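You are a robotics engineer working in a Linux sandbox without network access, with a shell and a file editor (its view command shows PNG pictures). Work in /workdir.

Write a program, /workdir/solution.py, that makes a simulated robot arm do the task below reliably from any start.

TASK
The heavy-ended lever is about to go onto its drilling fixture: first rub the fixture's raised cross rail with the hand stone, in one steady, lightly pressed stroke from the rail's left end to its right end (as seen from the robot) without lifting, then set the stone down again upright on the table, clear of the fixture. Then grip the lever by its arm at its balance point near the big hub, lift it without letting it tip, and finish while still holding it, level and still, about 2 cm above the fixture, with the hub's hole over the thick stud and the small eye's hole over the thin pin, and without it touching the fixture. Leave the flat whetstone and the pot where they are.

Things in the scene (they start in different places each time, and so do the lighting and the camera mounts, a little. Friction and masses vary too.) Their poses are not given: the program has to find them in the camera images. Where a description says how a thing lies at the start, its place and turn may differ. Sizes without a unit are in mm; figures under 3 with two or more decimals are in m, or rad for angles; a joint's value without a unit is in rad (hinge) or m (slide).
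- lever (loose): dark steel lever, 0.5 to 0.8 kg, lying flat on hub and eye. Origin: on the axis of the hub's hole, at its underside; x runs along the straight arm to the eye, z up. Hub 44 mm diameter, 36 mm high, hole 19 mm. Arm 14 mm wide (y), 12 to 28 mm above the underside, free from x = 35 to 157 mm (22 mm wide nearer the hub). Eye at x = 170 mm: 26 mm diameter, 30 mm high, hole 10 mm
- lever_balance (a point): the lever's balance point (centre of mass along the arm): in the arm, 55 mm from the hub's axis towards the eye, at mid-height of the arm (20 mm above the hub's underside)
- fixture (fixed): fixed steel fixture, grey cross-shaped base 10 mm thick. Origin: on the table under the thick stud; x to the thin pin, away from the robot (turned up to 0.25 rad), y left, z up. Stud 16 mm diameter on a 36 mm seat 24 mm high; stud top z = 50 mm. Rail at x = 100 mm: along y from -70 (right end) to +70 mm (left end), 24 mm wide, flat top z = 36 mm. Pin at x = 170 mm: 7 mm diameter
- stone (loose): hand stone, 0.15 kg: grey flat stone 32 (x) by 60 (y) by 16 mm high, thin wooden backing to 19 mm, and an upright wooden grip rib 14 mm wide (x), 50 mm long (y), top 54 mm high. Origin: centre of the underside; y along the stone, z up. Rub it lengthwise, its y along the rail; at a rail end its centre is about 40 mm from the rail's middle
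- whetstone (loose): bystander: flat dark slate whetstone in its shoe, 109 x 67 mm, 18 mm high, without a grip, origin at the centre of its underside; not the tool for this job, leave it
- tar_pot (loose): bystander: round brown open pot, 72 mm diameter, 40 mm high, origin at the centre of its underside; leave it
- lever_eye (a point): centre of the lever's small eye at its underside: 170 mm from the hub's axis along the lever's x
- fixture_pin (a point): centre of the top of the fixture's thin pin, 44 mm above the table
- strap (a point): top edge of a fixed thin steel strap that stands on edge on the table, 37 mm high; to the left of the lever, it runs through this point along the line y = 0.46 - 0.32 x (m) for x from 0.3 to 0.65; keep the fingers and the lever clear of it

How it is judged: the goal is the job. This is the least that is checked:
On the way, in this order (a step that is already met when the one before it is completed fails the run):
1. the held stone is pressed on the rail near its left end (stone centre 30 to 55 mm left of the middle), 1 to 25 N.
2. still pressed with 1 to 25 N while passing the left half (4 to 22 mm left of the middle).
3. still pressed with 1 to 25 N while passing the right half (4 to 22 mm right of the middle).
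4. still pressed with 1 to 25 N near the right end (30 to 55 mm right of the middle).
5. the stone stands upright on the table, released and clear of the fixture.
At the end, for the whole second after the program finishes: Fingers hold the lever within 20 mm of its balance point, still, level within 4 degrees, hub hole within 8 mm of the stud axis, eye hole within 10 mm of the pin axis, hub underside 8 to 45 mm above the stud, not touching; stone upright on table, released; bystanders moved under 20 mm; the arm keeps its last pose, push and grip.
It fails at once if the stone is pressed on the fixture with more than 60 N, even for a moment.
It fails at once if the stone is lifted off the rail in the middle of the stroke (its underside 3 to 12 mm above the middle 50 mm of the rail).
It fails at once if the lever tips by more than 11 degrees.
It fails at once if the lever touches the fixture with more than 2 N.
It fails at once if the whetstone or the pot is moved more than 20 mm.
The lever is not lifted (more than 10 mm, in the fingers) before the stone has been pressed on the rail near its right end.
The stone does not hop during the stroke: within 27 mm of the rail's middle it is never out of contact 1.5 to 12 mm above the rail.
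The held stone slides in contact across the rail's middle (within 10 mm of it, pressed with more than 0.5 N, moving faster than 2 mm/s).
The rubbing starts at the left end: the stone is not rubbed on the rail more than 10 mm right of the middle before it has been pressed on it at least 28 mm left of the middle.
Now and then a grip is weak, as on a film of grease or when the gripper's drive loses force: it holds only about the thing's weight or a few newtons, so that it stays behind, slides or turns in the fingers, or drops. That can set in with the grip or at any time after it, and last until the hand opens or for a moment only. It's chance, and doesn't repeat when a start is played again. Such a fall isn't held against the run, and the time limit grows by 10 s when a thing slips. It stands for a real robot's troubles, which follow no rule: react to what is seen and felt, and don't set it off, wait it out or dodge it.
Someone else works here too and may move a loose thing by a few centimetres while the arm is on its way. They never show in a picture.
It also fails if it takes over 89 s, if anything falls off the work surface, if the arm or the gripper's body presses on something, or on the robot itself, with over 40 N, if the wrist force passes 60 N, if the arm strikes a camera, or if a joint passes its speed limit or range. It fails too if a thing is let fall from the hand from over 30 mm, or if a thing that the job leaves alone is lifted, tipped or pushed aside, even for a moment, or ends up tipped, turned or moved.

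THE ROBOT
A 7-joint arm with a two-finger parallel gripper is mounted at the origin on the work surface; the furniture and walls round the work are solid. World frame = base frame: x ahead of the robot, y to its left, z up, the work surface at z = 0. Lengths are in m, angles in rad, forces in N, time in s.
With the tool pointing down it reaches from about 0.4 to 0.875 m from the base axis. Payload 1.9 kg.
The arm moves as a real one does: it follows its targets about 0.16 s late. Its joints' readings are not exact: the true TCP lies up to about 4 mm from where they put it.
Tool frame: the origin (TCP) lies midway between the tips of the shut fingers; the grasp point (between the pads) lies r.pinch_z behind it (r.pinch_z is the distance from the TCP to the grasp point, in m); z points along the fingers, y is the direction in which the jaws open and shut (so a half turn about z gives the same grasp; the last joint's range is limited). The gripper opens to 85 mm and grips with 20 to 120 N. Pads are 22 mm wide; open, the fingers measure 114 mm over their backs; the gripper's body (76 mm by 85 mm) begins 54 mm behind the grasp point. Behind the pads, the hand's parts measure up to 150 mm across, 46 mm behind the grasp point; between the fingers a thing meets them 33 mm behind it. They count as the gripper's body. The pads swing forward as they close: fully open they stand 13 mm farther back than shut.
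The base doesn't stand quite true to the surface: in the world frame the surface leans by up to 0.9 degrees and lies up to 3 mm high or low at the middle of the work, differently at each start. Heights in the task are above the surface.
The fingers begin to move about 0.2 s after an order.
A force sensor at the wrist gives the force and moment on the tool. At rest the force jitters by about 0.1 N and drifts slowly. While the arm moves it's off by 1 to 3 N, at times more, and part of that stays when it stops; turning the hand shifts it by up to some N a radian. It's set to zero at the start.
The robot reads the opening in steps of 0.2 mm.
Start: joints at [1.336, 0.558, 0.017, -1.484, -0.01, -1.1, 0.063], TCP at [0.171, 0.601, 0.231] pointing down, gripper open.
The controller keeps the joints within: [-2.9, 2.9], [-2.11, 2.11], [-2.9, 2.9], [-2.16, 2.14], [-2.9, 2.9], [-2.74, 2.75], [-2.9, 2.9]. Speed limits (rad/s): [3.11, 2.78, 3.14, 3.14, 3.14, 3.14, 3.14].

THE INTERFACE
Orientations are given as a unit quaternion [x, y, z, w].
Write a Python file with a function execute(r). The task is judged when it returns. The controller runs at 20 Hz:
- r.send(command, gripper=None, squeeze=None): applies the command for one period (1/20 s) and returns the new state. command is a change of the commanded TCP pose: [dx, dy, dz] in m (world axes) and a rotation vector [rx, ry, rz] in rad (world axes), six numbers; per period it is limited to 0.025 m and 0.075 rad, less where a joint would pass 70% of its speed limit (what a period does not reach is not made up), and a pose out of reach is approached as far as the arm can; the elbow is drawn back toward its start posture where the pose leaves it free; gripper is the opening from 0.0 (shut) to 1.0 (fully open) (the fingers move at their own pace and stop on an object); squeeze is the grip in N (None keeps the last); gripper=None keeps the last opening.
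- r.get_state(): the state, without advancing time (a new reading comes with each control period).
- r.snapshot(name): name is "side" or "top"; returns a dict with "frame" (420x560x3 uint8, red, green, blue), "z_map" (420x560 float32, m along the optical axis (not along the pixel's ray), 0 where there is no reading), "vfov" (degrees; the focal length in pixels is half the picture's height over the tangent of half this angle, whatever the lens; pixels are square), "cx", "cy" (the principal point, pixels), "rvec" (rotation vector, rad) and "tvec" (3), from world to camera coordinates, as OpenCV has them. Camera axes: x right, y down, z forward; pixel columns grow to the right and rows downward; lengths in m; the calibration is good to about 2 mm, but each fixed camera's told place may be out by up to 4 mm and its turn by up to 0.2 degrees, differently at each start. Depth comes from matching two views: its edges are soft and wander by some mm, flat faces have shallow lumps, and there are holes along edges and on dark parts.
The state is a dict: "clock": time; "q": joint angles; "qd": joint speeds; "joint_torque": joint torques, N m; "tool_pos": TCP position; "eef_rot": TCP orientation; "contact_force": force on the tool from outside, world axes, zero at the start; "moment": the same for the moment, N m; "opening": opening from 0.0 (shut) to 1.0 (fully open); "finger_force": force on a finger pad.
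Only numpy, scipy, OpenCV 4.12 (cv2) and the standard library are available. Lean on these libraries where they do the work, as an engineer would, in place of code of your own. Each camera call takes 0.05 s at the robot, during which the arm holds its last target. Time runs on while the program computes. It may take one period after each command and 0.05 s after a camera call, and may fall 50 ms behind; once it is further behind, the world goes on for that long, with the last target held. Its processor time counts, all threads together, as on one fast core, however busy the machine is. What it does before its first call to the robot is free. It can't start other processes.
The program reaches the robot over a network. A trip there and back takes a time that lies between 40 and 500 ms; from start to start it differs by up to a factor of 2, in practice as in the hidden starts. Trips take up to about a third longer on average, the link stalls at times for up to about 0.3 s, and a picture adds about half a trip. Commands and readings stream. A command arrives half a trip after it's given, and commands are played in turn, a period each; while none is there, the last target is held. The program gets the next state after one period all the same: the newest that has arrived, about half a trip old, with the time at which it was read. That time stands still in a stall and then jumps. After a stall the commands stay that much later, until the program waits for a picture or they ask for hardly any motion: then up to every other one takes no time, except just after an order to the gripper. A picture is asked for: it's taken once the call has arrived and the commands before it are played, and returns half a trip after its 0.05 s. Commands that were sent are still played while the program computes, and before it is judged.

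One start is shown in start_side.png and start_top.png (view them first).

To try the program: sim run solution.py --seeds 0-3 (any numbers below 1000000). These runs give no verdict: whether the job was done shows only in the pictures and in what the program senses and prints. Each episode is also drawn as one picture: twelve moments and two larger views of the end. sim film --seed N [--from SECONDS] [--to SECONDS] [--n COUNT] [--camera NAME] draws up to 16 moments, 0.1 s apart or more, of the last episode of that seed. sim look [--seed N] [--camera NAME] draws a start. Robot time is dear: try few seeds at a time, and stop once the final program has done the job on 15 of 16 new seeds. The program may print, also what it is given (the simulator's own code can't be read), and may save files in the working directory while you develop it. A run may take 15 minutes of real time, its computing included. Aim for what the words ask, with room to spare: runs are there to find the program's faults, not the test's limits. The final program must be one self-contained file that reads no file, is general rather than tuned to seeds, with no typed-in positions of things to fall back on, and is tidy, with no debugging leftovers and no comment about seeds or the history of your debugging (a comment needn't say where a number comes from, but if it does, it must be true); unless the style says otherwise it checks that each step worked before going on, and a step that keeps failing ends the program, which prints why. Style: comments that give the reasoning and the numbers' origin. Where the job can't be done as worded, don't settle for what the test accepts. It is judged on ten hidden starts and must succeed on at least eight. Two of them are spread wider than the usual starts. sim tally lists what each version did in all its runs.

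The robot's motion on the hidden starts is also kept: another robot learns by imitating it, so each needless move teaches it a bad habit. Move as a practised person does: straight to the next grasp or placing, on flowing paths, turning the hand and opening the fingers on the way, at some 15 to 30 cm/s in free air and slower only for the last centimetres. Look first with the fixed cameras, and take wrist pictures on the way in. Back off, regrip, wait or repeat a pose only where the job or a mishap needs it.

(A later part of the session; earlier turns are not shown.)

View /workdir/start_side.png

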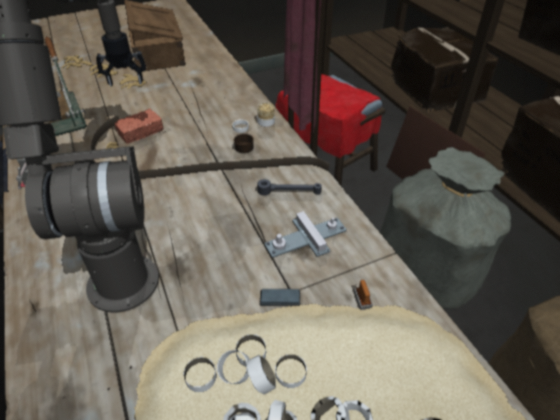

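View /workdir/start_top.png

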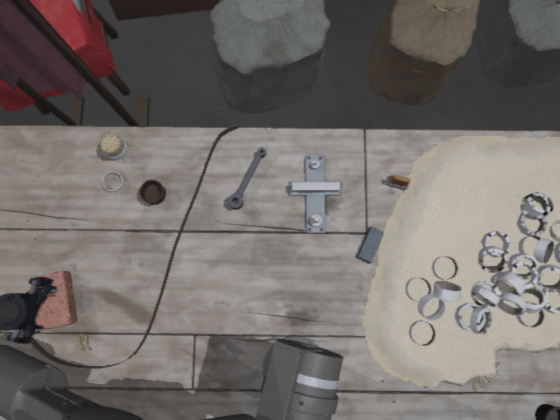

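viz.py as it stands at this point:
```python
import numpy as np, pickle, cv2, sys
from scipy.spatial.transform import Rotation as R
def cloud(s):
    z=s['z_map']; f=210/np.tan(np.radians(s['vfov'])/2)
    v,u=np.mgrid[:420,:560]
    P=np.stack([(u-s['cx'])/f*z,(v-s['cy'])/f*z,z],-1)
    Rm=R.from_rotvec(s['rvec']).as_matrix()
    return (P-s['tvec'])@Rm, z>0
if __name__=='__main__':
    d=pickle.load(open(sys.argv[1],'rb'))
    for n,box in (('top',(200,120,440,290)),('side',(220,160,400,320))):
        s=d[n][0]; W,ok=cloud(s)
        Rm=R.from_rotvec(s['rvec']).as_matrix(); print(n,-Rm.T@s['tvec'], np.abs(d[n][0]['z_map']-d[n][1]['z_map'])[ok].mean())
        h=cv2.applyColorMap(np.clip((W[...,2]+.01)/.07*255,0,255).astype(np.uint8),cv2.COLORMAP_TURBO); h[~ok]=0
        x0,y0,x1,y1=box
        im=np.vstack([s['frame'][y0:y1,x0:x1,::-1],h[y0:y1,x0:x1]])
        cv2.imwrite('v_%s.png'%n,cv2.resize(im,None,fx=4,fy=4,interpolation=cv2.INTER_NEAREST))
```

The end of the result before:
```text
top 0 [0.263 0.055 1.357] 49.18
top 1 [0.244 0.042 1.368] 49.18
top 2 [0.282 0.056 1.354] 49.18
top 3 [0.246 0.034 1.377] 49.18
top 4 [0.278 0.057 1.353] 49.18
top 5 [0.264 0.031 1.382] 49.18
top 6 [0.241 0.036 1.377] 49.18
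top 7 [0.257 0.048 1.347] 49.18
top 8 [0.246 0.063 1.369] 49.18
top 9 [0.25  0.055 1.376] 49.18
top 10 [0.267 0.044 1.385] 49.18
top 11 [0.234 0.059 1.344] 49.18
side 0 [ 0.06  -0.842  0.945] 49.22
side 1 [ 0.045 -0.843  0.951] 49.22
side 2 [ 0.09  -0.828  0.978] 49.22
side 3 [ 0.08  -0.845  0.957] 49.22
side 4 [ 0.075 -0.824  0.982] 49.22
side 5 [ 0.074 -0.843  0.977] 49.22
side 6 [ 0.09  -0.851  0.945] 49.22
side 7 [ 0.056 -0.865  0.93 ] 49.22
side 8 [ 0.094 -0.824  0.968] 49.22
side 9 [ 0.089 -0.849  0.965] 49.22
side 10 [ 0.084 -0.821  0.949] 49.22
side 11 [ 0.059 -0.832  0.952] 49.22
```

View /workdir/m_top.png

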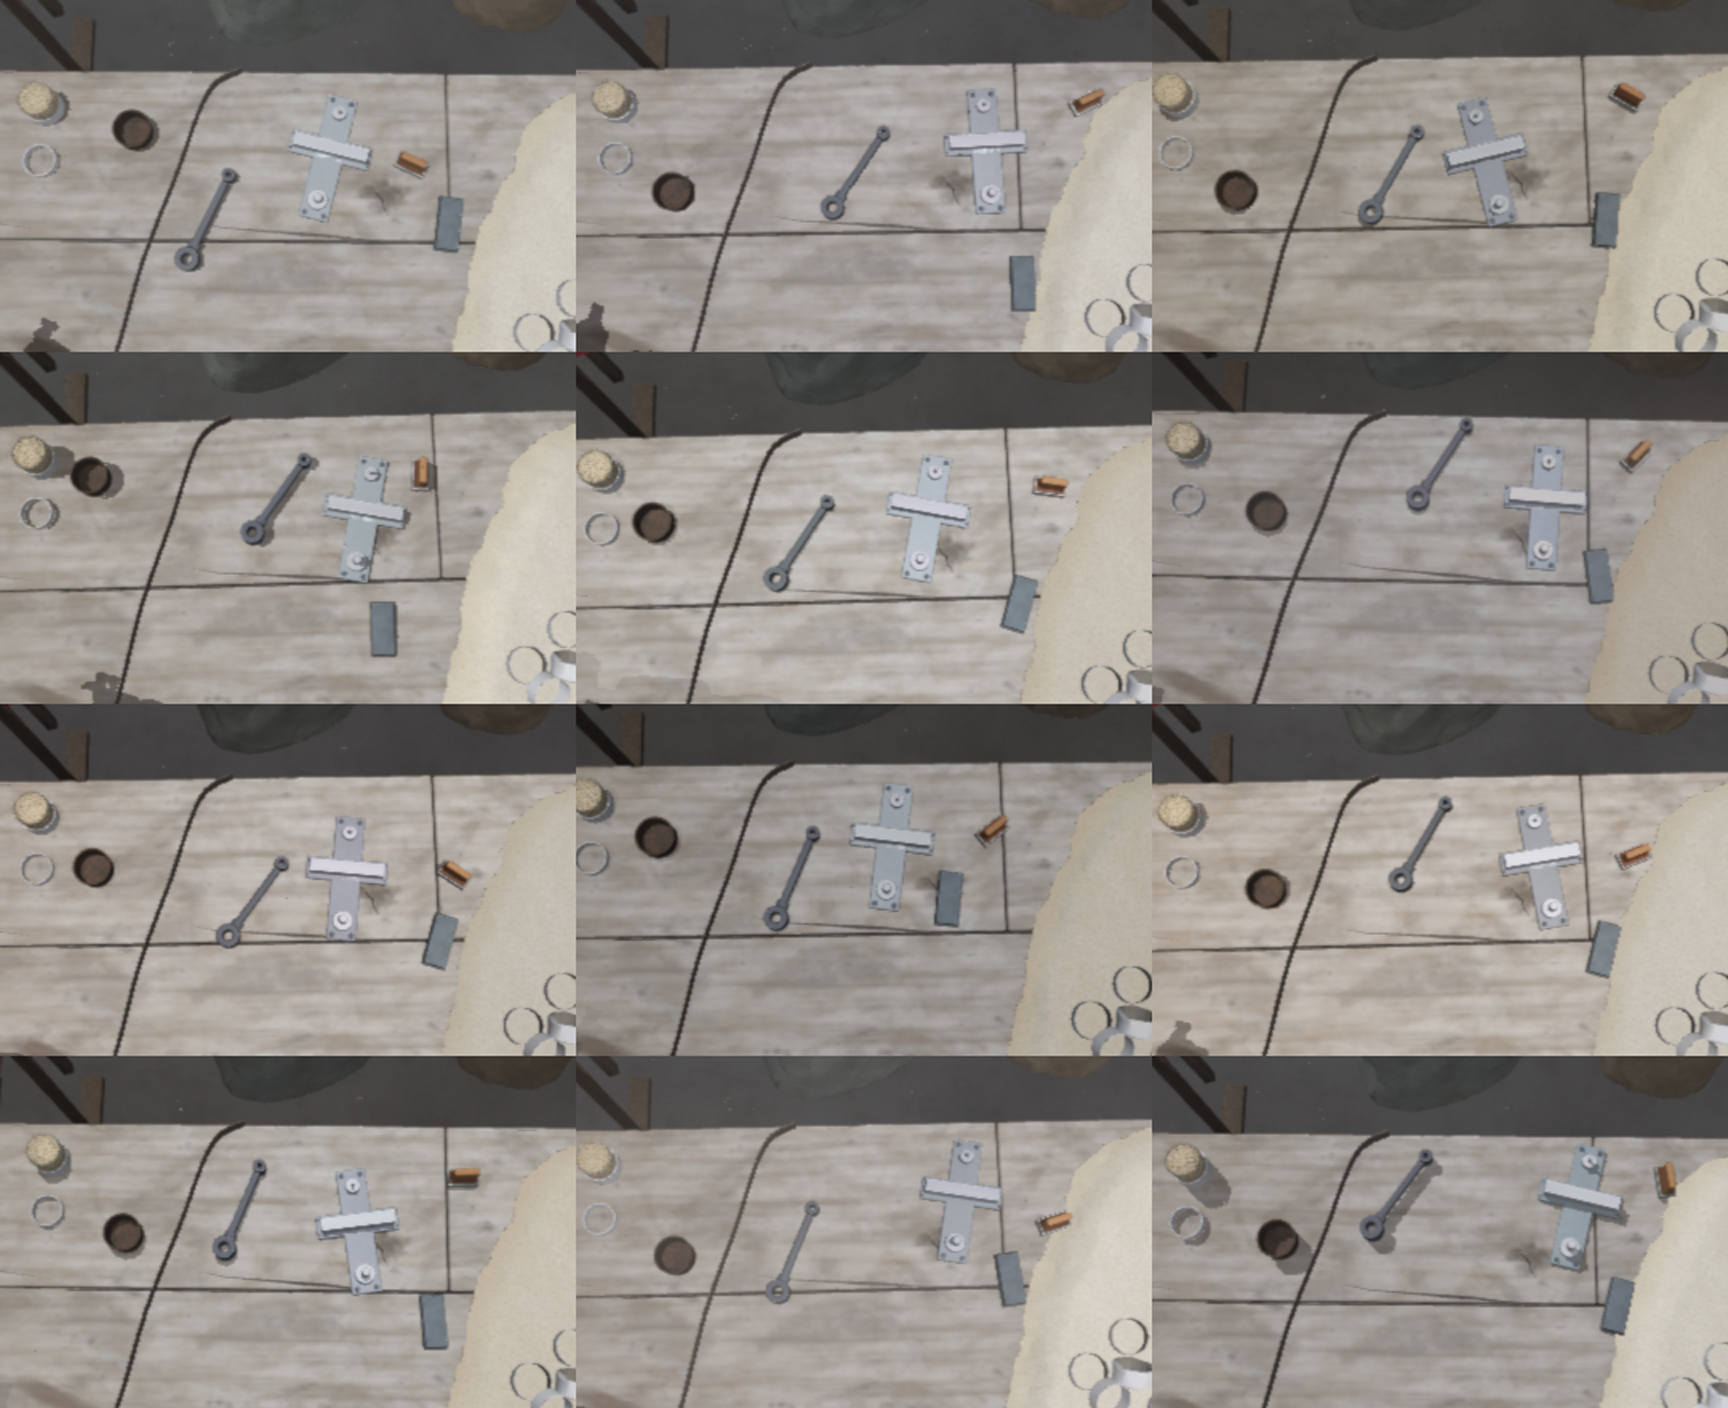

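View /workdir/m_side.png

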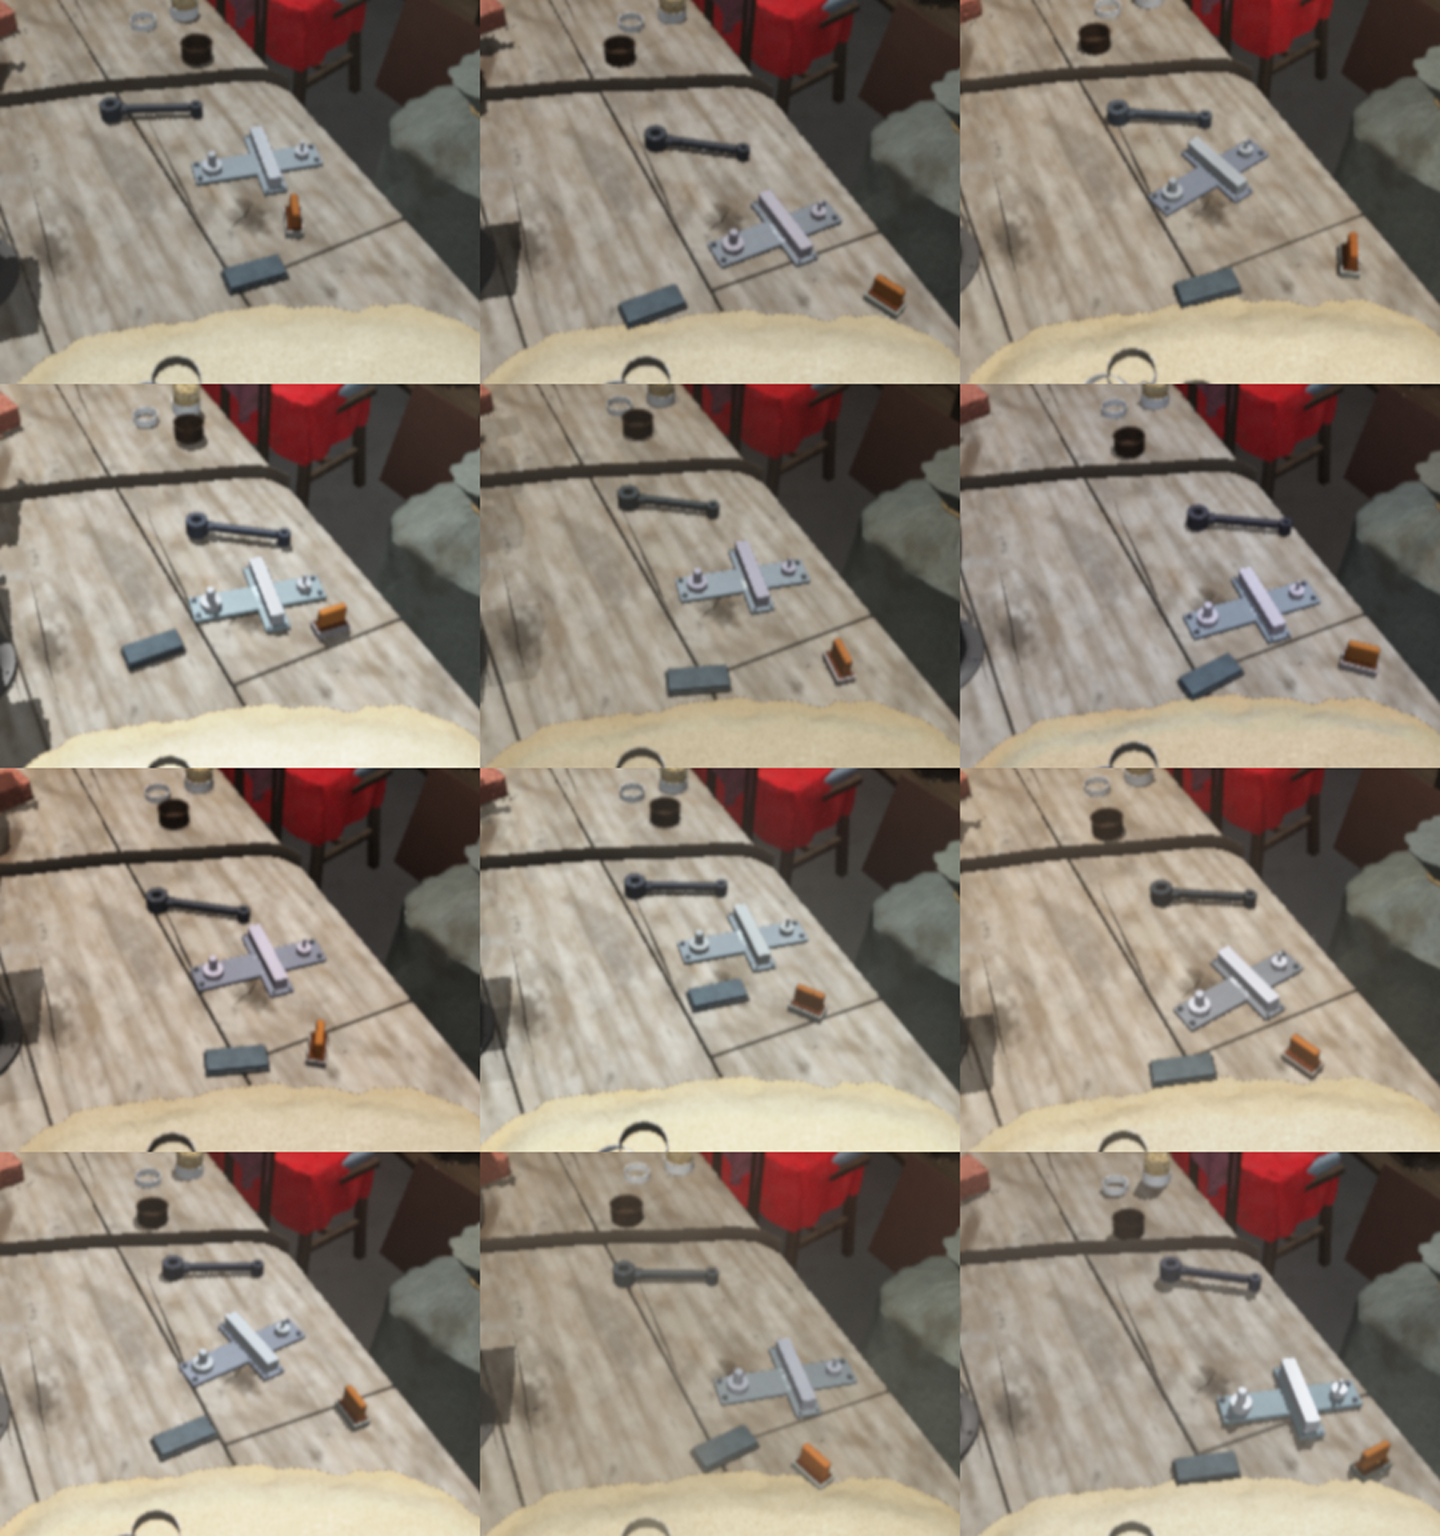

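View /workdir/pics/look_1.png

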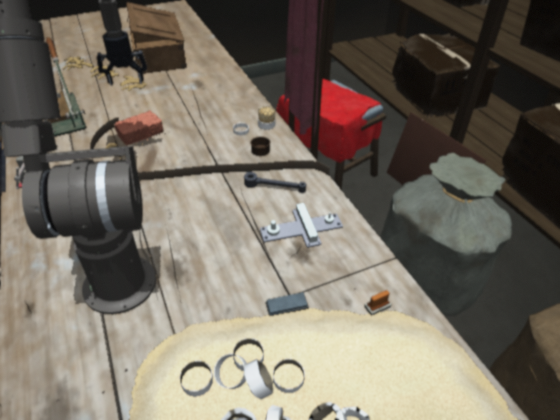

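```bash
cd /workdir; cat > pl.py <<'E'
import pickle,cv2,numpy as np
from viz import cloud
from scipy.optimize import least_squares
ims=[]
for i in range(12):
    d=pickle.load(open('data/a%d.pkl'%i,'rb')); out=[]
    for n in ('top','side'):
        W,ok=cloud(d[n][0])
        m=ok&(W[...,0]>.25)&(W[...,0]<.8)&(W[...,1]>-.25)&(W[...,1]<.6)&(abs(W[...,2])<.04)
        P=W[m][::3]; A=np.c_[P[:,0]-.6,P[:,1],np.ones(len(P))]
        c=least_squares(lambda c:A@c-P[:,2],np.zeros(3),loss='cauchy',f_scale=.003).x
        out+=[*np.degrees(c[:2]),c[2]*1000]
        res=W[...,2]-(c[0]*(W[...,0]-.6)+c[1]*W[...,1]+c[2])
        if i<4:
            h=cv2.applyColorMap(np.clip((res+.015)/.03*255,0,255).astype(np.uint8),cv2.COLORMAP_TURBO); h[~ok]=0; ims.append(h)
    print(i,np.round(out,2))
cv2.imwrite('v.png',np.vstack([np.hstack(ims[k:k+2]) for k in range(0,6,2)]))
E
python3 pl.py
```

View /workdir/v.png

```text
0 [1.700e-01 4.700e-01 1.328e+01 1.000e-02 6.900e-01 4.630e+00]
1 [ 0.74 -0.03  2.45  0.85  0.09 -4.74]
2 [-0.67  0.04 -0.66 -0.65  0.06 -6.54]
3 [0.16 0.67 6.26 0.47 0.9  4.06]
4 [-0.62 -0.23 -4.27 -0.56 -0.02  5.3 ]
5 [-0.51  0.07  7.89 -0.23  0.13  2.99]
6 [-0.22  0.67  1.13  0.03  0.77  2.35]
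7 [0.67 0.84 2.3  0.37 0.77 0.52]
8 [-0.46 -0.07  2.15 -0.26 -0.14  2.76]
9 [-0.49 -0.39 -2.04 -0.6  -0.07 -1.71]
10 [-0.69  0.55 -2.96 -0.46  0.43  0.31]
11 [ 0.14 -0.28 -9.03  0.68 -0.04  5.46]
```

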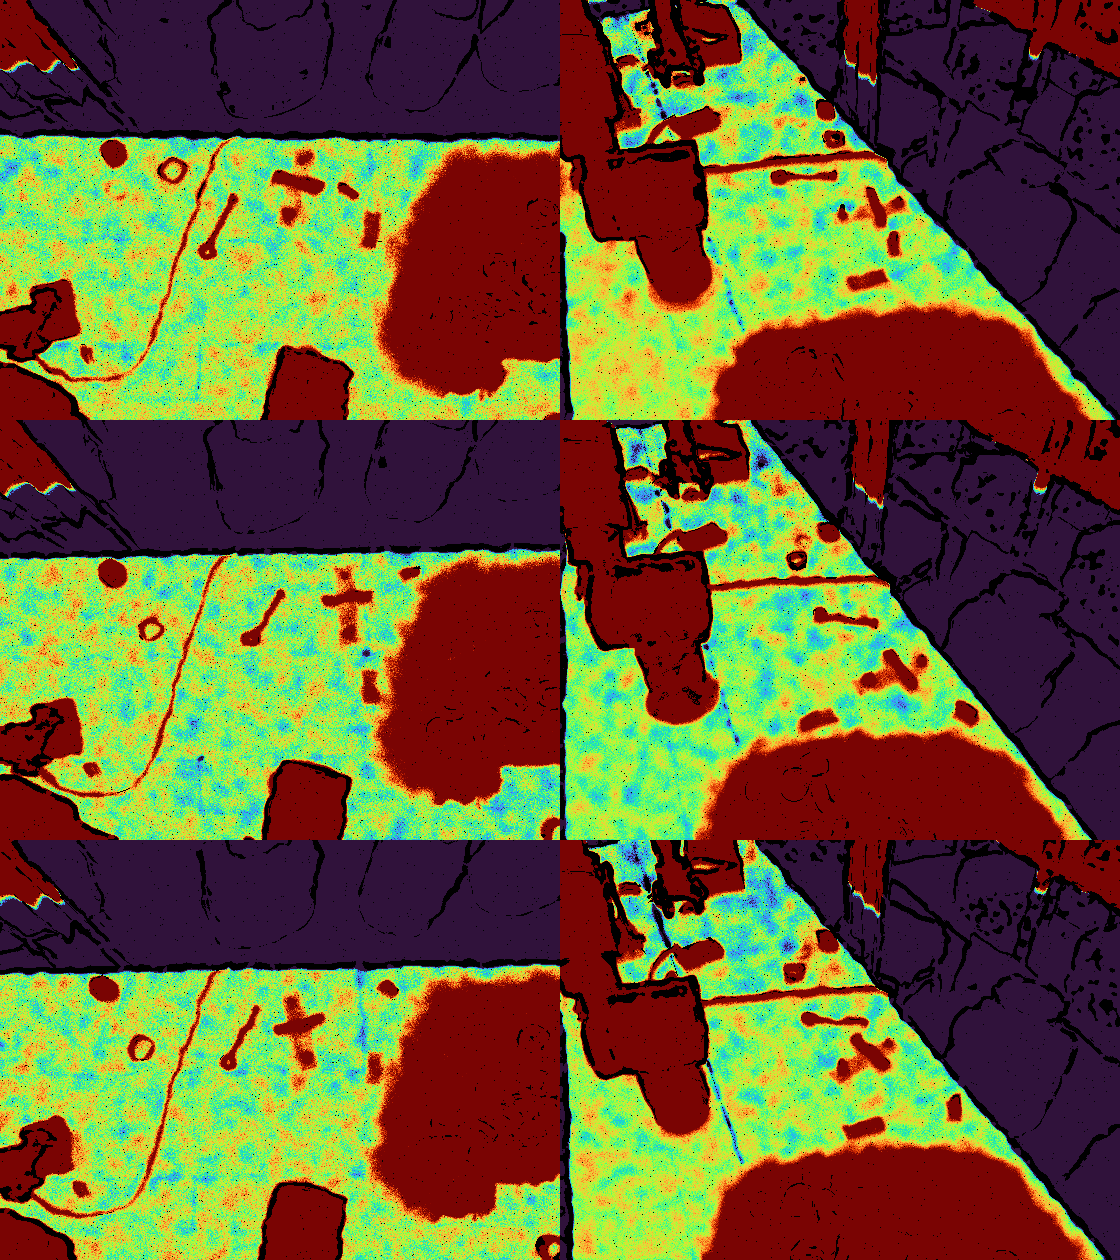

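```bash
cd /workdir; cat > vision.py <<'E'
import cv2
import numpy as np
from scipy.optimize import least_squares
from scipy.spatial.transform import Rotation as Rot

cv2.setNumThreads(1)
MM = 0.001
UP = np.array([0.0, 0.0, 1.0])


def yawed(angle):
    return Rot.from_rotvec(UP * angle)


def wrap(angle, period=2 * np.pi):
    return (angle + period / 2) % period - period / 2


class Pose:
    """A rigid placement: position p and rotation rot."""

    def __init__(self, p, rot):
        self.p, self.rot = np.array(p, float), rot

    def __mul__(self, other):
        return Pose(self.at(other.p), self.rot * other.rot)

    def at(self, local):
        return np.asarray(local) @ self.rot.as_matrix().T + self.p

    def inv(self):
        back = self.rot.inv()
        return Pose(-back.apply(self.p), back)

    def shifted(self, by):
        return Pose(self.p + by, self.rot)

    def axis(self, k):
        return self.rot.as_matrix()[:, k]

    @property
    def yaw(self):
        x = self.axis(0)
        return np.arctan2(x[1], x[0])

    @property
    def tilt(self):
        return np.arccos(np.clip(self.axis(2)[2], -1, 1))


# ---------------------------------------------------------------- shapes

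def box(x0, x1, half_y):
    return np.array([[x0, -half_y], [x1, -half_y], [x1, half_y], [x0, half_y]], float)


def disc(x, diameter):
    a = np.arange(12) * np.pi / 6
    return np.c_[x + 0.51 * diameter * np.cos(a), 0.51 * diameter * np.sin(a)]


class Model:
    """A thing made of upright convex prisms (outline, z0, z1, paint), given in mm.

    The prisms lie one after the other along `stack_axis`, so drawing them from the far end of
    that axis to the near end hides the right faces. A prism without height is a mark on a face."""

    def __init__(self, prisms, stack_axis):
        self.prisms = [(o * MM, z0 * MM, z1 * MM, paint) for o, z0, z1, paint in prisms]
        self.stack_axis = stack_axis
        self.faces, normals, paints, rank, corners = [], [], [], [], []
        for outline, z0, z1, paint in self.prisms:
            n, first = len(outline), len(corners)
            corners += [[*q, z] for z in (z0, z1) for q in outline]
            faces = [(np.arange(n) + n, UP)]
            if z1 > z0:
                faces.append((np.arange(n), -UP))
                for i in range(n):
                    j = (i + 1) % n
                    side = np.cross([*(outline[j] - outline[i]), 0], UP)
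                    faces.append((np.array([i, j, j + n, i + n]), side / np.linalg.norm(side)))
            for index, normal in faces:
                self.faces.append(index + first)
                normals.append(normal)
                paints.append(paint)
                rank.append([*outline.mean(0), z0 + 1e-3 * (z1 - z0)][stack_axis])
        self.corners, self.normals, self.rank = np.array(corners), np.array(normals), np.array(rank)
        self.anchors = self.corners[[f[0] for f in self.faces]]
        self.centre = (self.corners.min(0) + self.corners.max(0)) / 2
        # The light is unknown, so a face's colour is a fitted linear function of its normal,
        # one function per paint. Row 0 is the background, column 0 the coverage.
        shades = np.zeros((256, 1 + 4 * (max(paints) + 1)), np.float32)
        for k, (normal, paint) in enumerate(zip(normals, paints)):
            shades[k + 1, 0] = 1
            shades[k + 1, 1 + 4 * paint:5 + 4 * paint] = [1, *normal]
        self.shades = shades[:len(self.faces) + 1]

    def footprint(self, yaw, half, lowest):
        """The parts higher than `lowest` seen from above, on a grid centred on the origin."""
        fine = np.zeros((4 * (2 * half + 1),) * 2, np.uint8)
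        turn = yawed(yaw).as_matrix()[:2, :2]
        for outline, _, z1, _ in self.prisms:
            if z1 > lowest:
                cells = ((outline - self.centre[:2]) @ turn.T / CELL + half + 0.5) * 4 - 0.5
                cv2.fillConvexPoly(fine, np.int32(cells[:, ::-1] * 16), 255, shift=4)
        return cv2.resize(fine, (2 * half + 1,) * 2, interpolation=cv2.INTER_AREA) / np.float32(255)


# Sizes are the task's; those of the fixture's base and the pin's seat were measured in pictures.
LEVER = Model([(disc(0, 44), 0, 36, 0), (disc(0, 19), 36, 36, 1), (box(20, 35, 11), 12, 28, 0),
               (box(35, 158, 7), 12, 28, 0), (disc(170, 26), 0, 30, 0), (disc(170, 10), 30, 30, 1)], 0)
STONE = Model([(box(-16, 16, 30), 0, 16, 0), (box(-16, 16, 30), 16, 19, 1),
               (box(-7, 7, 25), 19, 54, 2)], 2)
FIXTURE = Model([(box(-40, 200, 28), 0, 10, 0), (box(78, 122, 78), 0, 10, 0),
                 (box(88, 112, 70), 10, 36, 1), (disc(0, 36), 10, 24, 1), (disc(0, 16), 24, 50, 1),
                 (disc(170, 26), 10, 24, 1), (disc(170, 7), 24, 44, 1)], 2)

# Search grid over the part of the bench that the arm reaches.
CELL = 0.004
GRID_ORIGIN = np.array([0.26, -0.56])
GRID_SHAPE = (180, 280)


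def blur(image, sigma):
    return cv2.GaussianBlur(image, (0, 0), sigma)


class View:
    """One picture, with its camera placed in the bench frame."""

    def __init__(self, shot, camera, depth_scale=1.0):
        self.image = shot["frame"].astype(np.float32)
        self.depth = shot["z_map"] * np.float32(depth_scale)
        self.focal = self.depth.shape[0] / 2 / np.tan(np.radians(shot["vfov"]) / 2)
        self.principal = np.array([shot["cx"], shot["cy"]])
        self.camera = camera
        self.hidden = np.zeros(self.depth.shape, bool)
        self.backdrop = None

    def project(self, points):
        local = (points - self.camera.p) @ self.camera.rot.as_matrix()
        return local[..., :2] / local[..., 2:] * self.focal + self.principal

    def rays(self, window):
        v, u = np.mgrid[window]
        local = np.dstack([(u - self.principal[0]) / self.focal, (v - self.principal[1]) / self.focal,
                           np.ones(u.shape)])
        return (local.reshape(-1, 3) @ self.camera.rot.as_matrix().T).reshape(local.shape)

    def cloud(self, window):
        return self.camera.p + self.rays(window) * self.depth[window][..., None]

    def window(self, points, margin):
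        uv = self.project(points)
        size = np.array(self.depth.shape[::-1])
        low = np.clip(np.floor(uv.min(0)).astype(int) - margin, 0, size - 8)
        high = np.clip(np.ceil(uv.max(0)).astype(int) + margin, low + 8, size)
        return np.s_[low[1]:high[1], low[0]:high[0]]

    def draw(self, model, pose, window):
        """Per pixel of the window, the model's coverage and its share of each shade."""
        fine = 3
        top, left = window[0].start, window[1].start
        h, w = window[0].stop - top, window[1].stop - left
        uv = (self.project(pose.at(model.corners)) - [left, top] + 0.5) * fine - 0.5
        uv = np.int32(np.round(uv * 16))
        eye = pose.inv().at(self.camera.p)
        facing = np.einsum("ij,ij->i", eye - model.anchors, model.normals) > 0
        labels = np.zeros((h * fine, w * fine), np.uint8)
        for k in np.argsort(-abs(model.rank - eye[model.stack_axis]), kind="stable"):
            if facing[k]:
                cv2.fillConvexPoly(labels, uv[model.faces[k]], int(k) + 1, shift=4)
        layers = model.shades.take(labels, axis=0)
        layers = sum(layers[i::fine, j::fine] for i in range(fine) for j in range(fine)) / fine ** 2
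        return blur(layers, 0.75)


SLIDE_AND_TURN = np.eye(6)[[0, 1, 5]]


def fit(view, model, pose, freedoms=SLIDE_AND_TURN, rounds=7):
    """Move the model until its drawing matches the picture (robust Gauss-Newton).

    `freedoms` are the allowed motions, as rows of shift and turn about the model's centre.
    Returns the pose and the share of the local contrast that the drawing explains."""
    quality = 0.0
    for _ in range(rounds):
        window = view.window(pose.at(model.corners), 6)
        layers = view.draw(model, pose, window)
        cover, shades = layers[..., :1], layers[..., 1:]
        image, seen = view.image[window], ~view.hidden[window]
        if (cover[seen] > 0.5).sum() < 25:
            return pose, 0.0
        # What lies behind the thing is continued inward from around it, which follows shadows too.
        known = 0 if view.backdrop is None else view.backdrop[window]
        around = np.float32((cover[..., 0] < 0.03) & seen)
        spread = np.dstack([(image - known) * around[..., None], around])
        spread = blur(spread, 1.5) + 0.02 * blur(spread, 5)
        behind = known + spread[..., :3] / (spread[..., 3:] + 1e-9)
        used = (cover[..., 0] > 0.01) & seen
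        target, basis = (image - behind * (1 - cover))[used], shades[used]
        weight = np.ones((len(target), 1), np.float32)
        for _ in range(2):
            colours = np.linalg.solve(basis.T @ (basis * weight) + 0.02 * np.eye(basis.shape[1]),
                                      basis.T @ (target * weight))
            error = target - basis @ colours
            square = (error ** 2).mean(1, keepdims=True)
            weight = 1 / (1 + square / (4 * np.median(square) + 4))
        quality = 1 - square.mean() / max(((image - behind)[used] ** 2).mean(), 100)
        # Each pixel's motion is taken at the height of the model's centre.
        centre = pose.at(model.centre)
        rays = view.rays(window)[used]
        points = view.camera.p + rays * ((centre[2] - view.camera.p[2]) / rays[:, 2:])
        paint = (shades.reshape(-1, len(colours)) @ np.float32(colours)).reshape(image.shape)
        slope = [(np.gradient(paint, axis=k) - behind * np.gradient(cover, axis=k))[used] for k in (1, 0)]
        moved = points + 1e-4 * (freedoms[:, None, :3] + np.cross(freedoms[:, None, 3:], points - centre))
        flow = (view.project(moved) - view.project(points)) / 1e-4
        jacobian = -(flow[..., :1] * slope[0] + flow[..., 1:] * slope[1]) * np.sqrt(weight)
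        step = np.linalg.lstsq(jacobian.reshape(len(freedoms), -1).T, (error * np.sqrt(weight)).ravel(),
                               rcond=None)[0] @ freedoms * 1.3
        turn = Rot.from_rotvec(step[3:])
        pose = Pose(centre + step[:3] + turn.apply(pose.p - centre), turn * pose.rot)
        if np.linalg.norm(step[:3]) < 0.15 * MM and np.linalg.norm(step[3:]) < 0.003:
            break
    return pose, quality


class Finder:
    """Rough search for a model on the bench: its outline is matched against a map of the raised
    points that have its colour."""

    def __init__(self, model, yaws, lowest, coloured):
        self.model, self.lowest, self.coloured = model, lowest, coloured
        self.half = int(np.linalg.norm(model.corners[:, :2] - model.centre[:2], axis=1).max() / CELL) + 4
        self.templates = []
        for yaw in yaws:
            inside = model.footprint(yaw, self.half, lowest)
            ring = cv2.dilate(inside, np.ones((7, 7))) - cv2.dilate(inside, np.ones((3, 3)))
            self.templates.append((yaw, inside / inside.sum() - ring / ring.sum()))

    def search(self, view, middle, radius):
        """Poses within `radius` of `middle`, the best match first."""
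        n = int(radius / CELL) + self.half
        low = np.asarray(middle[:2]) - n * CELL
        corners = [[*(low + 2 * n * CELL * np.array(k)), z] for k in np.ndindex(2, 2) for z in (0, 0.06)]
        window = view.window(np.array(corners), 0)
        points = view.cloud(window)
        keep = (view.depth[window] > 0) & ~view.hidden[window] & self.coloured(view.image[window])
        keep &= (points[..., 2] > 0.6 * self.lowest) & (points[..., 2] < 0.11)
        # The strap is dark and raised like the lever; nothing that is wanted lies beyond it.
        keep &= points[..., 1] < 0.46 - 0.32 * points[..., 0] - 0.015
        cells = (points[keep][:, :2] - low) / CELL + 0.5
        counts = np.histogram2d(*cells.T, bins=2 * n + 1, range=[[0, 2 * n + 1]] * 2)[0]
        evidence = np.minimum(blur(np.float32(counts), 0.6), 1)
        found = []
        for yaw, template in self.templates:
            _, score, _, (col, row) = cv2.minMaxLoc(cv2.matchTemplate(evidence, template, cv2.TM_CCORR))
            centre = np.r_[low + (np.array([row, col]) + self.half) * CELL, 0]
            found.append((score, Pose(centre - yawed(yaw).apply(self.model.centre * [1, 1, 0]), yawed(yaw))))
        return sorted(found, key=lambda f: -f[0])


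def orange(image):
    red, green, blue = np.moveaxis(image, -1, 0)
    return (red > 1.22 * green) & (red > 1.6 * blue)


def dark(image):
    grey = image.mean(-1)
    return (grey < 0.85 * np.percentile(grey, 70)) & (image[..., 0] < 1.2 * image[..., 2] + 5)


def steel(image):
    return (image[..., 0] < 1.15 * image[..., 2]) & (image.mean(-1) > 70)


FINDERS = {
    FIXTURE: Finder(FIXTURE, np.linspace(-0.48, 0.48, 9), 0.02, steel),
    LEVER: Finder(LEVER, np.arange(48) * np.pi / 24, 0.02, dark),
    STONE: Finder(STONE, np.arange(12) * np.pi / 12, 0.03, orange),
}
MIDDLE = np.array([0.6, 0.0, 0.0])


def bench_plane(view):
    """The bench's normal, and its height at MIDDLE, as this camera's depth has them."""
    window = np.s_[::4, ::4]
    window = tuple(slice(0, n, 4) for n in view.depth.shape)
    points = view.cloud(window)[view.depth[window] > 0] - MIDDLE
    x, y, z = points.T
    points = points[(x > -0.55) & (x < 0.2) & (y > -0.25) & (y < 0.7) & (abs(z) < 0.03)]
    terms = np.c_[points[:, :2], np.ones(len(points))]
    a, b, height = least_squares(lambda c: terms @ c - points[:, 2], [0, 0, np.median(points[:, 2])],
                                 jac=lambda c: terms, loss="cauchy", f_scale=0.004).x
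    return np.array([-a, -b, 1]) / np.linalg.norm([a, b, 1]), height
E
cat > t1.py <<'E'
import pickle,time
from vision import *
def told(s):
    return Pose(s['tvec'],Rot.from_rotvec(s['rvec'])).inv()
def views(d):
    out={}
    for n in ('top','side'):
        s=d[n][0]; cam=told(s); nrm,h=bench_plane(View(s,cam))
        lean=Rot.align_vectors([nrm],[UP])[0]
        cam2=Pose(MIDDLE+lean.inv().apply(cam.p-MIDDLE),lean.inv()*cam.rot)
        out[n]=View(s,cam2,cam2.p[2]/(cam2.p[2]-h))
    return out
def overlay(v,model,pose,size=60,z=5):
    c=v.project(pose.at(model.centre)).astype(int)
    im=cv2.getRectSubPix(v.image[...,::-1].astype(np.uint8),(2*size+1,2*size+1),tuple(map(float,c)))
    im=cv2.resize(im,None,fx=z,fy=z,interpolation=cv2.INTER_CUBIC)
    uv=(v.project(pose.at(model.corners))-c+size+.5)*z-.5
    eye=pose.inv().at(v.camera.p)
    for k,f in enumerate(model.faces):
        if (eye-model.anchors[k])@model.normals[k]>0 and (len(f)==4 and abs(model.normals[k][2])<.1 and 0 or model.normals[k][2]>.9): cv2.polylines(im,[np.int32(uv[f]*16)],True,(0,255,0),1,cv2.LINE_AA,4)
    return im
if __name__=='__main__':
  ims=[]
  for i in range(12):
    d=pickle.load(open('data/a%d.pkl'%i,'rb')); t=time.process_time(); V=views(d); t0=time.process_time()-t
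    res={}
    for name,m in (('fix',FIXTURE),('lev',LEVER),('sto',STONE)):
        for n,v in V.items():
            t=time.process_time()
            sc,p0=FINDERS[m].search(v,MIDDLE,0.36)[0]; t1=time.process_time()
            p,q=fit(v,m,p0,rounds=12); t2=time.process_time()
            res[name,n]=p
            print(i,name,n,'sc %.2f q %.2f'%(sc,q),np.round(p.p[:2]*1000,1),'%.3f'%p.yaw,'d',np.round((p.p-p0.p)[:2]*1000),'%.2f'%(p.yaw-p0.yaw),'t %.3f %.3f %.3f'%(t0,t1-t,t2-t1), '' if n=='top' else (np.round(1000*(p.at(m.centre)-res[name,'top'].at(m.centre))[:2],1), round(wrap(p.yaw-res[name,'top'].yaw,np.pi),3)))
            if i<2: ims.append(overlay(v,m,p,50,4))
  cv2.imwrite('v.png',np.vstack([np.hstack(ims[k:k+4]) for k in range(0,12,4)]))
E
OMP_NUM_THREADS=1 OPENBLAS_NUM_THREADS=1 python3 t1.py
```

View /workdir/v.png

```text
0 fix top sc 0.56 q 0.66 [470.5  35.1] -0.244 d [ 4. -4.] -0.00 t 0.017 0.029 0.033 
0 fix side sc 0.69 q 0.87 [464.7  36.7] -0.245 d [-2.  2.] -0.00 t 0.017 0.027 0.022 (array([-5.7,  1.5]), np.float64(-0.001))
0 lev top sc 0.86 q 0.94 [360.5 268.9] -0.433 d [-1.  2.] -0.04 t 0.017 0.053 0.019 
0 lev side sc 0.63 q 0.93 [355.  270.7] -0.431 d [ 1. -0.] -0.04 t 0.017 0.058 0.026 (array([-5.4,  1.8]), np.float64(0.002))
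0 sto top sc 0.92 q 0.96 [ 538.4 -140.7] 2.718 d [-2. -1.] 0.10 t 0.017 0.014 0.015 
0 sto side sc 0.82 q 0.96 [ 531.8 -140.4] 2.680 d [-0. -0.] 0.06 t 0.017 0.019 0.014 (array([-6.6,  0.3]), np.float64(-0.038))
1 fix top sc 0.58 q 0.71 [ 458.5 -156.4] 0.041 d [-2.  9.] -0.08 t 0.018 0.024 0.029 
1 fix side sc 0.61 q 0.86 [ 458.6 -156.6] 0.038 d [ 3. -5.] 0.04 t 0.018 0.020 0.022 (array([ 0.1, -0.4]), np.float64(-0.002))
1 lev top sc 0.80 q 0.95 [436.3 136.2] -0.594 d [-4. -1.] 0.06 t 0.018 0.049 0.027 
1 lev side sc 0.68 q 0.96 [436.1 133.5] -0.602 d [-4. -7.] 0.05 t 0.018 0.045 0.029 (array([-0.5, -3.2]), np.float64(-0.008))
1 sto top sc 0.79 q 0.95 [ 632.2 -346.1] 0.425 d [ 0. -2.] -0.10 t 0.018 0.011 0.009 
1 sto side sc 0.82 q 0.98 [ 632.7 -348.7] 0.472 d [ 1. -1.] -0.05 t 0.018 0.012 0.010 (array([ 0.6, -2.6]), np.float64(0.047))
2 fix top sc 0.55 q 0.79 [426.9 -37.9] 0.225 d [-3.  5.] -0.02 t 0.011 0.014 0.020 
2 fix side sc 0.61 q 0.88 [430.5 -47.8] 0.221 d [0. 7.] -0.02 t 0.011 0.020 0.021 (array([  3.7, -10.1]), np.float64(-0.003))
2 lev top sc 0.87 q 0.92 [416.7 195.9] -0.528 d [-6.  4.] -0.00 t 0.011 0.033 0.017 
2 lev side sc 0.75 q 0.96 [420.3 183.2] -0.534 d [-2. -5.] -0.01 t 0.011 0.033 0.020 (array([  3.4, -13.1]), np.float64(-0.006))
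2 sto top sc 0.92 q 0.96 [ 627.4 -283.2] 2.573 d [-1.  1.] -0.04 t 0.011 0.009 0.009 
2 sto side sc 0.92 q 0.92 [ 629.9 -295.1] 2.494 d [-2.  1.] -0.12 t 0.011 0.010 0.013 (array([  2.5, -11.9]), np.float64(-0.079))
3 fix top sc 0.64 q 0.59 [431.9 -47.6] -0.210 d [2. 1.] 0.03 t 0.011 0.021 0.024 
3 fix side sc 0.54 q 0.81 [430.1 -46.2] -0.200 d [4. 7.] 0.04 t 0.011 0.022 0.032 (array([-1.6,  2.2]), np.float64(0.01))
3 lev top sc 0.88 q 0.95 [490.8 142.3] -0.633 d [-1.  1.] 0.02 t 0.011 0.031 0.017 
3 lev side sc 0.69 q 0.90 [488.4 146.5] -0.630 d [2. 6.] -0.11 t 0.011 0.043 0.017 (array([-2.3,  4.4]), np.float64(0.004))
3 sto top sc 0.89 q 0.82 [ 595.4 -177. ] 1.491 d [-1. -1.] 0.18 t 0.011 0.012 0.011 
3 sto side sc 0.79 q 0.96 [ 590.1 -176.6] 1.557 d [-2. -1.] 0.25 t 0.011 0.012 0.018 (array([-5.4,  0.4]), np.float64(0.067))
4 fix top sc 0.56 q 0.81 [456.9 -34. ] -0.213 d [-1.  3.] 0.03 t 0.012 0.015 0.015 
4 fix side sc 0.65 q 0.88 [460.1 -36.2] -0.209 d [-2. -3.] 0.03 t 0.012 0.016 0.013 (array([ 3.2, -1.9]), np.float64(0.004))
4 lev top sc 0.84 q 0.95 [429.9 228.1] -0.603 d [-2. -5.] 0.05 t 0.012 0.032 0.012 
4 lev side sc 0.68 q 0.97 [432.1 227.2] -0.607 d [-4. -6.] 0.05 t 0.012 0.034 0.014 (array([ 2. , -1.1]), np.float64(-0.003))
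4 sto top sc 0.84 q 0.95 [ 589.9 -282.3] 2.976 d [ 2. -2.] 0.10 t 0.012 0.010 0.009 
4 sto side sc 0.80 q 0.97 [ 594.8 -287. ] 2.950 d [-1.  1.] 0.07 t 0.012 0.011 0.017 (array([ 4.9, -4.7]), np.float64(-0.025))
5 fix top sc 0.58 q 0.85 [ 454.  -124.3] -0.060 d [ 1. -2.] 0.06 t 0.009 0.015 0.017 
5 fix side sc 0.63 q 0.89 [ 457.2 -118.9] -0.067 d [1. 9.] -0.07 t 0.009 0.017 0.022 (array([3.2, 4.8]), np.float64(-0.008))
5 lev top sc 0.83 q 0.95 [547.3 112.4] -0.548 d [1. 0.] -0.02 t 0.009 0.029 0.008 
5 lev side sc 0.78 q 0.96 [551.1 117.1] -0.553 d [-3.  1.] -0.03 t 0.009 0.033 0.020 (array([3.6, 4.4]), np.float64(-0.004))
5 sto top sc 0.80 q 0.94 [ 641.9 -304.3] 0.827 d [-2. -0.] 0.04 t 0.009 0.008 0.005 
5 sto side sc 0.83 q 0.98 [ 642.7 -299.5] 0.802 d [-1.  1.] 0.02 t 0.009 0.009 0.006 (array([0.8, 4.8]), np.float64(-0.025))
6 fix top sc 0.61 q 0.76 [426.4 -26.5] -0.110 d [ 2. 13.] -0.11 t 0.011 0.016 0.035 
6 fix side sc 0.71 q 0.89 [427.1 -25.9] -0.106 d [-1. -3.] 0.01 t 0.011 0.019 0.012 (array([0.7, 0.9]), np.float64(0.003))
6 lev top sc 0.84 q 0.94 [401.2 186.5] -0.637 d [ 1. -2.] 0.02 t 0.011 0.030 0.011 
6 lev side sc 0.73 q 0.97 [400.4 185.3] -0.635 d [-4. -4.] 0.02 t 0.011 0.032 0.021 (array([-0.7, -1.1]), np.float64(0.002))
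6 sto top sc 0.84 q 0.94 [ 513.4 -240. ] 2.529 d [5. 4.] 0.17 t 0.011 0.009 0.005 
6 sto side sc 0.85 q 0.96 [ 514.1 -242. ] 2.539 d [2. 2.] -0.08 t 0.011 0.011 0.009 (array([ 0.7, -2. ]), np.float64(0.01))
7 fix top sc 0.62 q 0.70 [473.4  12.6] -0.136 d [1. 3.] -0.02 t 0.017 0.018 0.012 
7 fix side sc 0.56 q 0.90 [469.2  14.9] -0.137 d [9. 5.] -0.02 t 0.017 0.014 0.020 (array([-4.2,  2.3]), np.float64(-0.001))
7 lev top sc 0.91 q 0.94 [422.6 213. ] -0.403 d [-3.  2.] -0.01 t 0.017 0.031 0.012 
7 lev side sc 0.64 q 0.94 [418.  214.7] -0.414 d [ 0. -0.] -0.02 t 0.017 0.036 0.015 (array([-5. ,  0.8]), np.float64(-0.011))
7 sto top sc 0.88 q 0.94 [ 583.3 -188.9] 0.640 d [ 3. -1.] 0.12 t 0.017 0.010 0.021 
7 sto side sc 0.86 q 0.98 [ 580.3 -188.7] 0.655 d [ 0. -1.] -0.13 t 0.017 0.011 0.017 (array([-3. ,  0.2]), np.float64(0.015))
8 fix top sc 0.65 q 0.86 [ 449.2 -139.6] 0.140 d [-3. -2.] 0.02 t 0.011 0.015 0.016 
8 fix side sc 0.63 q 0.87 [ 450.  -146.2] 0.144 d [ 5. -1.] 0.02 t 0.011 0.018 0.018 (array([ 0.8, -6.4]), np.float64(0.003))
8 lev top sc 0.91 q 0.95 [509.4 139.8] -0.537 d [ 3. -0.] -0.01 t 0.011 0.032 0.013 
8 lev side sc 0.72 q 0.97 [510.7 132.1] -0.541 d [ 0. -4.] -0.02 t 0.011 0.035 0.021 (array([ 1.1, -8. ]), np.float64(-0.004))
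8 sto top sc 0.91 q 0.96 [ 545.9 -301.1] 0.360 d [ 2. -1.] -0.16 t 0.011 0.011 0.017 
8 sto side sc 0.85 q 0.97 [ 548.7 -309.6] 0.415 d [1. 2.] -0.11 t 0.011 0.011 0.015 (array([ 2.8, -8.5]), np.float64(0.055))
9 fix top sc 0.55 q 0.79 [426.2 -51.5] 0.137 d [2. 2.] 0.02 t 0.011 0.015 0.025 
9 fix side sc 0.59 q 0.86 [416.3 -51.9] 0.140 d [ 4. -2.] 0.02 t 0.011 0.019 0.021 (array([-9.9, -0.2]), np.float64(0.003))
9 lev top sc 0.88 q 0.96 [472.4 210.6] -0.378 d [-1. -0.] 0.01 t 0.011 0.030 0.010 
9 lev side sc 0.66 q 0.97 [461.2 211.7] -0.382 d [-5. -3.] 0.01 t 0.011 0.032 0.018 (array([-11.4,   0.7]), np.float64(-0.004))
9 sto top sc 0.87 q 0.96 [ 613.3 -238. ] 0.046 d [-3.  2.] -0.22 t 0.011 0.009 0.013 
9 sto side sc 0.79 q 0.97 [ 604.7 -240.8] -0.072 d [ 1. -1.] -0.07 t 0.011 0.010 0.022 (array([-8.7, -2.8]), np.float64(-0.118))
10 fix top sc 0.57 q 0.80 [ 474.9 -115.4] -0.179 d [ 1. -2.] 0.06 t 0.015 0.019 0.035 
10 fix side sc 0.66 q 0.88 [ 473.9 -112.2] -0.174 d [1. 2.] -0.05 t 0.015 0.023 0.023 (array([-0.9,  3.5]), np.float64(0.005))
10 lev top sc 0.88 q 0.95 [391.7 217.6] -0.397 d [ 2. -1.] -0.00 t 0.015 0.044 0.018 
10 lev side sc 0.75 q 0.96 [388.4 218.6] -0.399 d [-5. -4.] -0.01 t 0.015 0.056 0.040 (array([-3.4,  0.9]), np.float64(-0.002))
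10 sto top sc 0.87 q 0.94 [ 508.3 -306.5] 0.263 d [-4.  2.] 0.00 t 0.015 0.015 0.013 
10 sto side sc 0.88 q 0.96 [ 507.1 -307.5] 0.277 d [-1.  1.] 0.02 t 0.015 0.018 0.016 (array([-1.1, -1. ]), np.float64(0.015))
11 fix top sc 0.67 q 0.70 [ 488.9 -158.7] -0.239 d [-1.  2.] 0.00 t 0.011 0.017 0.020 
11 fix side sc 0.63 q 0.77 [ 497.2 -157.5] -0.236 d [3. 3.] 0.00 t 0.011 0.018 0.029 (array([8.4, 1.5]), np.float64(0.003))
11 lev top sc 0.85 q 0.89 [522.4 205.5] -0.615 d [-2. -3.] 0.04 t 0.011 0.031 0.009 
11 lev side sc 0.62 q 0.94 [530.6 212.5] -0.609 d [-6. -0.] 0.05 t 0.011 0.047 0.017 (array([8.5, 7.3]), np.float64(0.005))
11 sto top sc 0.89 q 0.96 [ 618.  -340.7] 1.679 d [-2. -1.] 0.11 t 0.011 0.013 0.011 
11 sto side sc 0.83 q 0.93 [ 626.2 -341. ] 1.654 d [-2. -1.] 0.08 t 0.011 0.015 0.021 (array([ 8.2, -0.3]), np.float64(-0.025))
```

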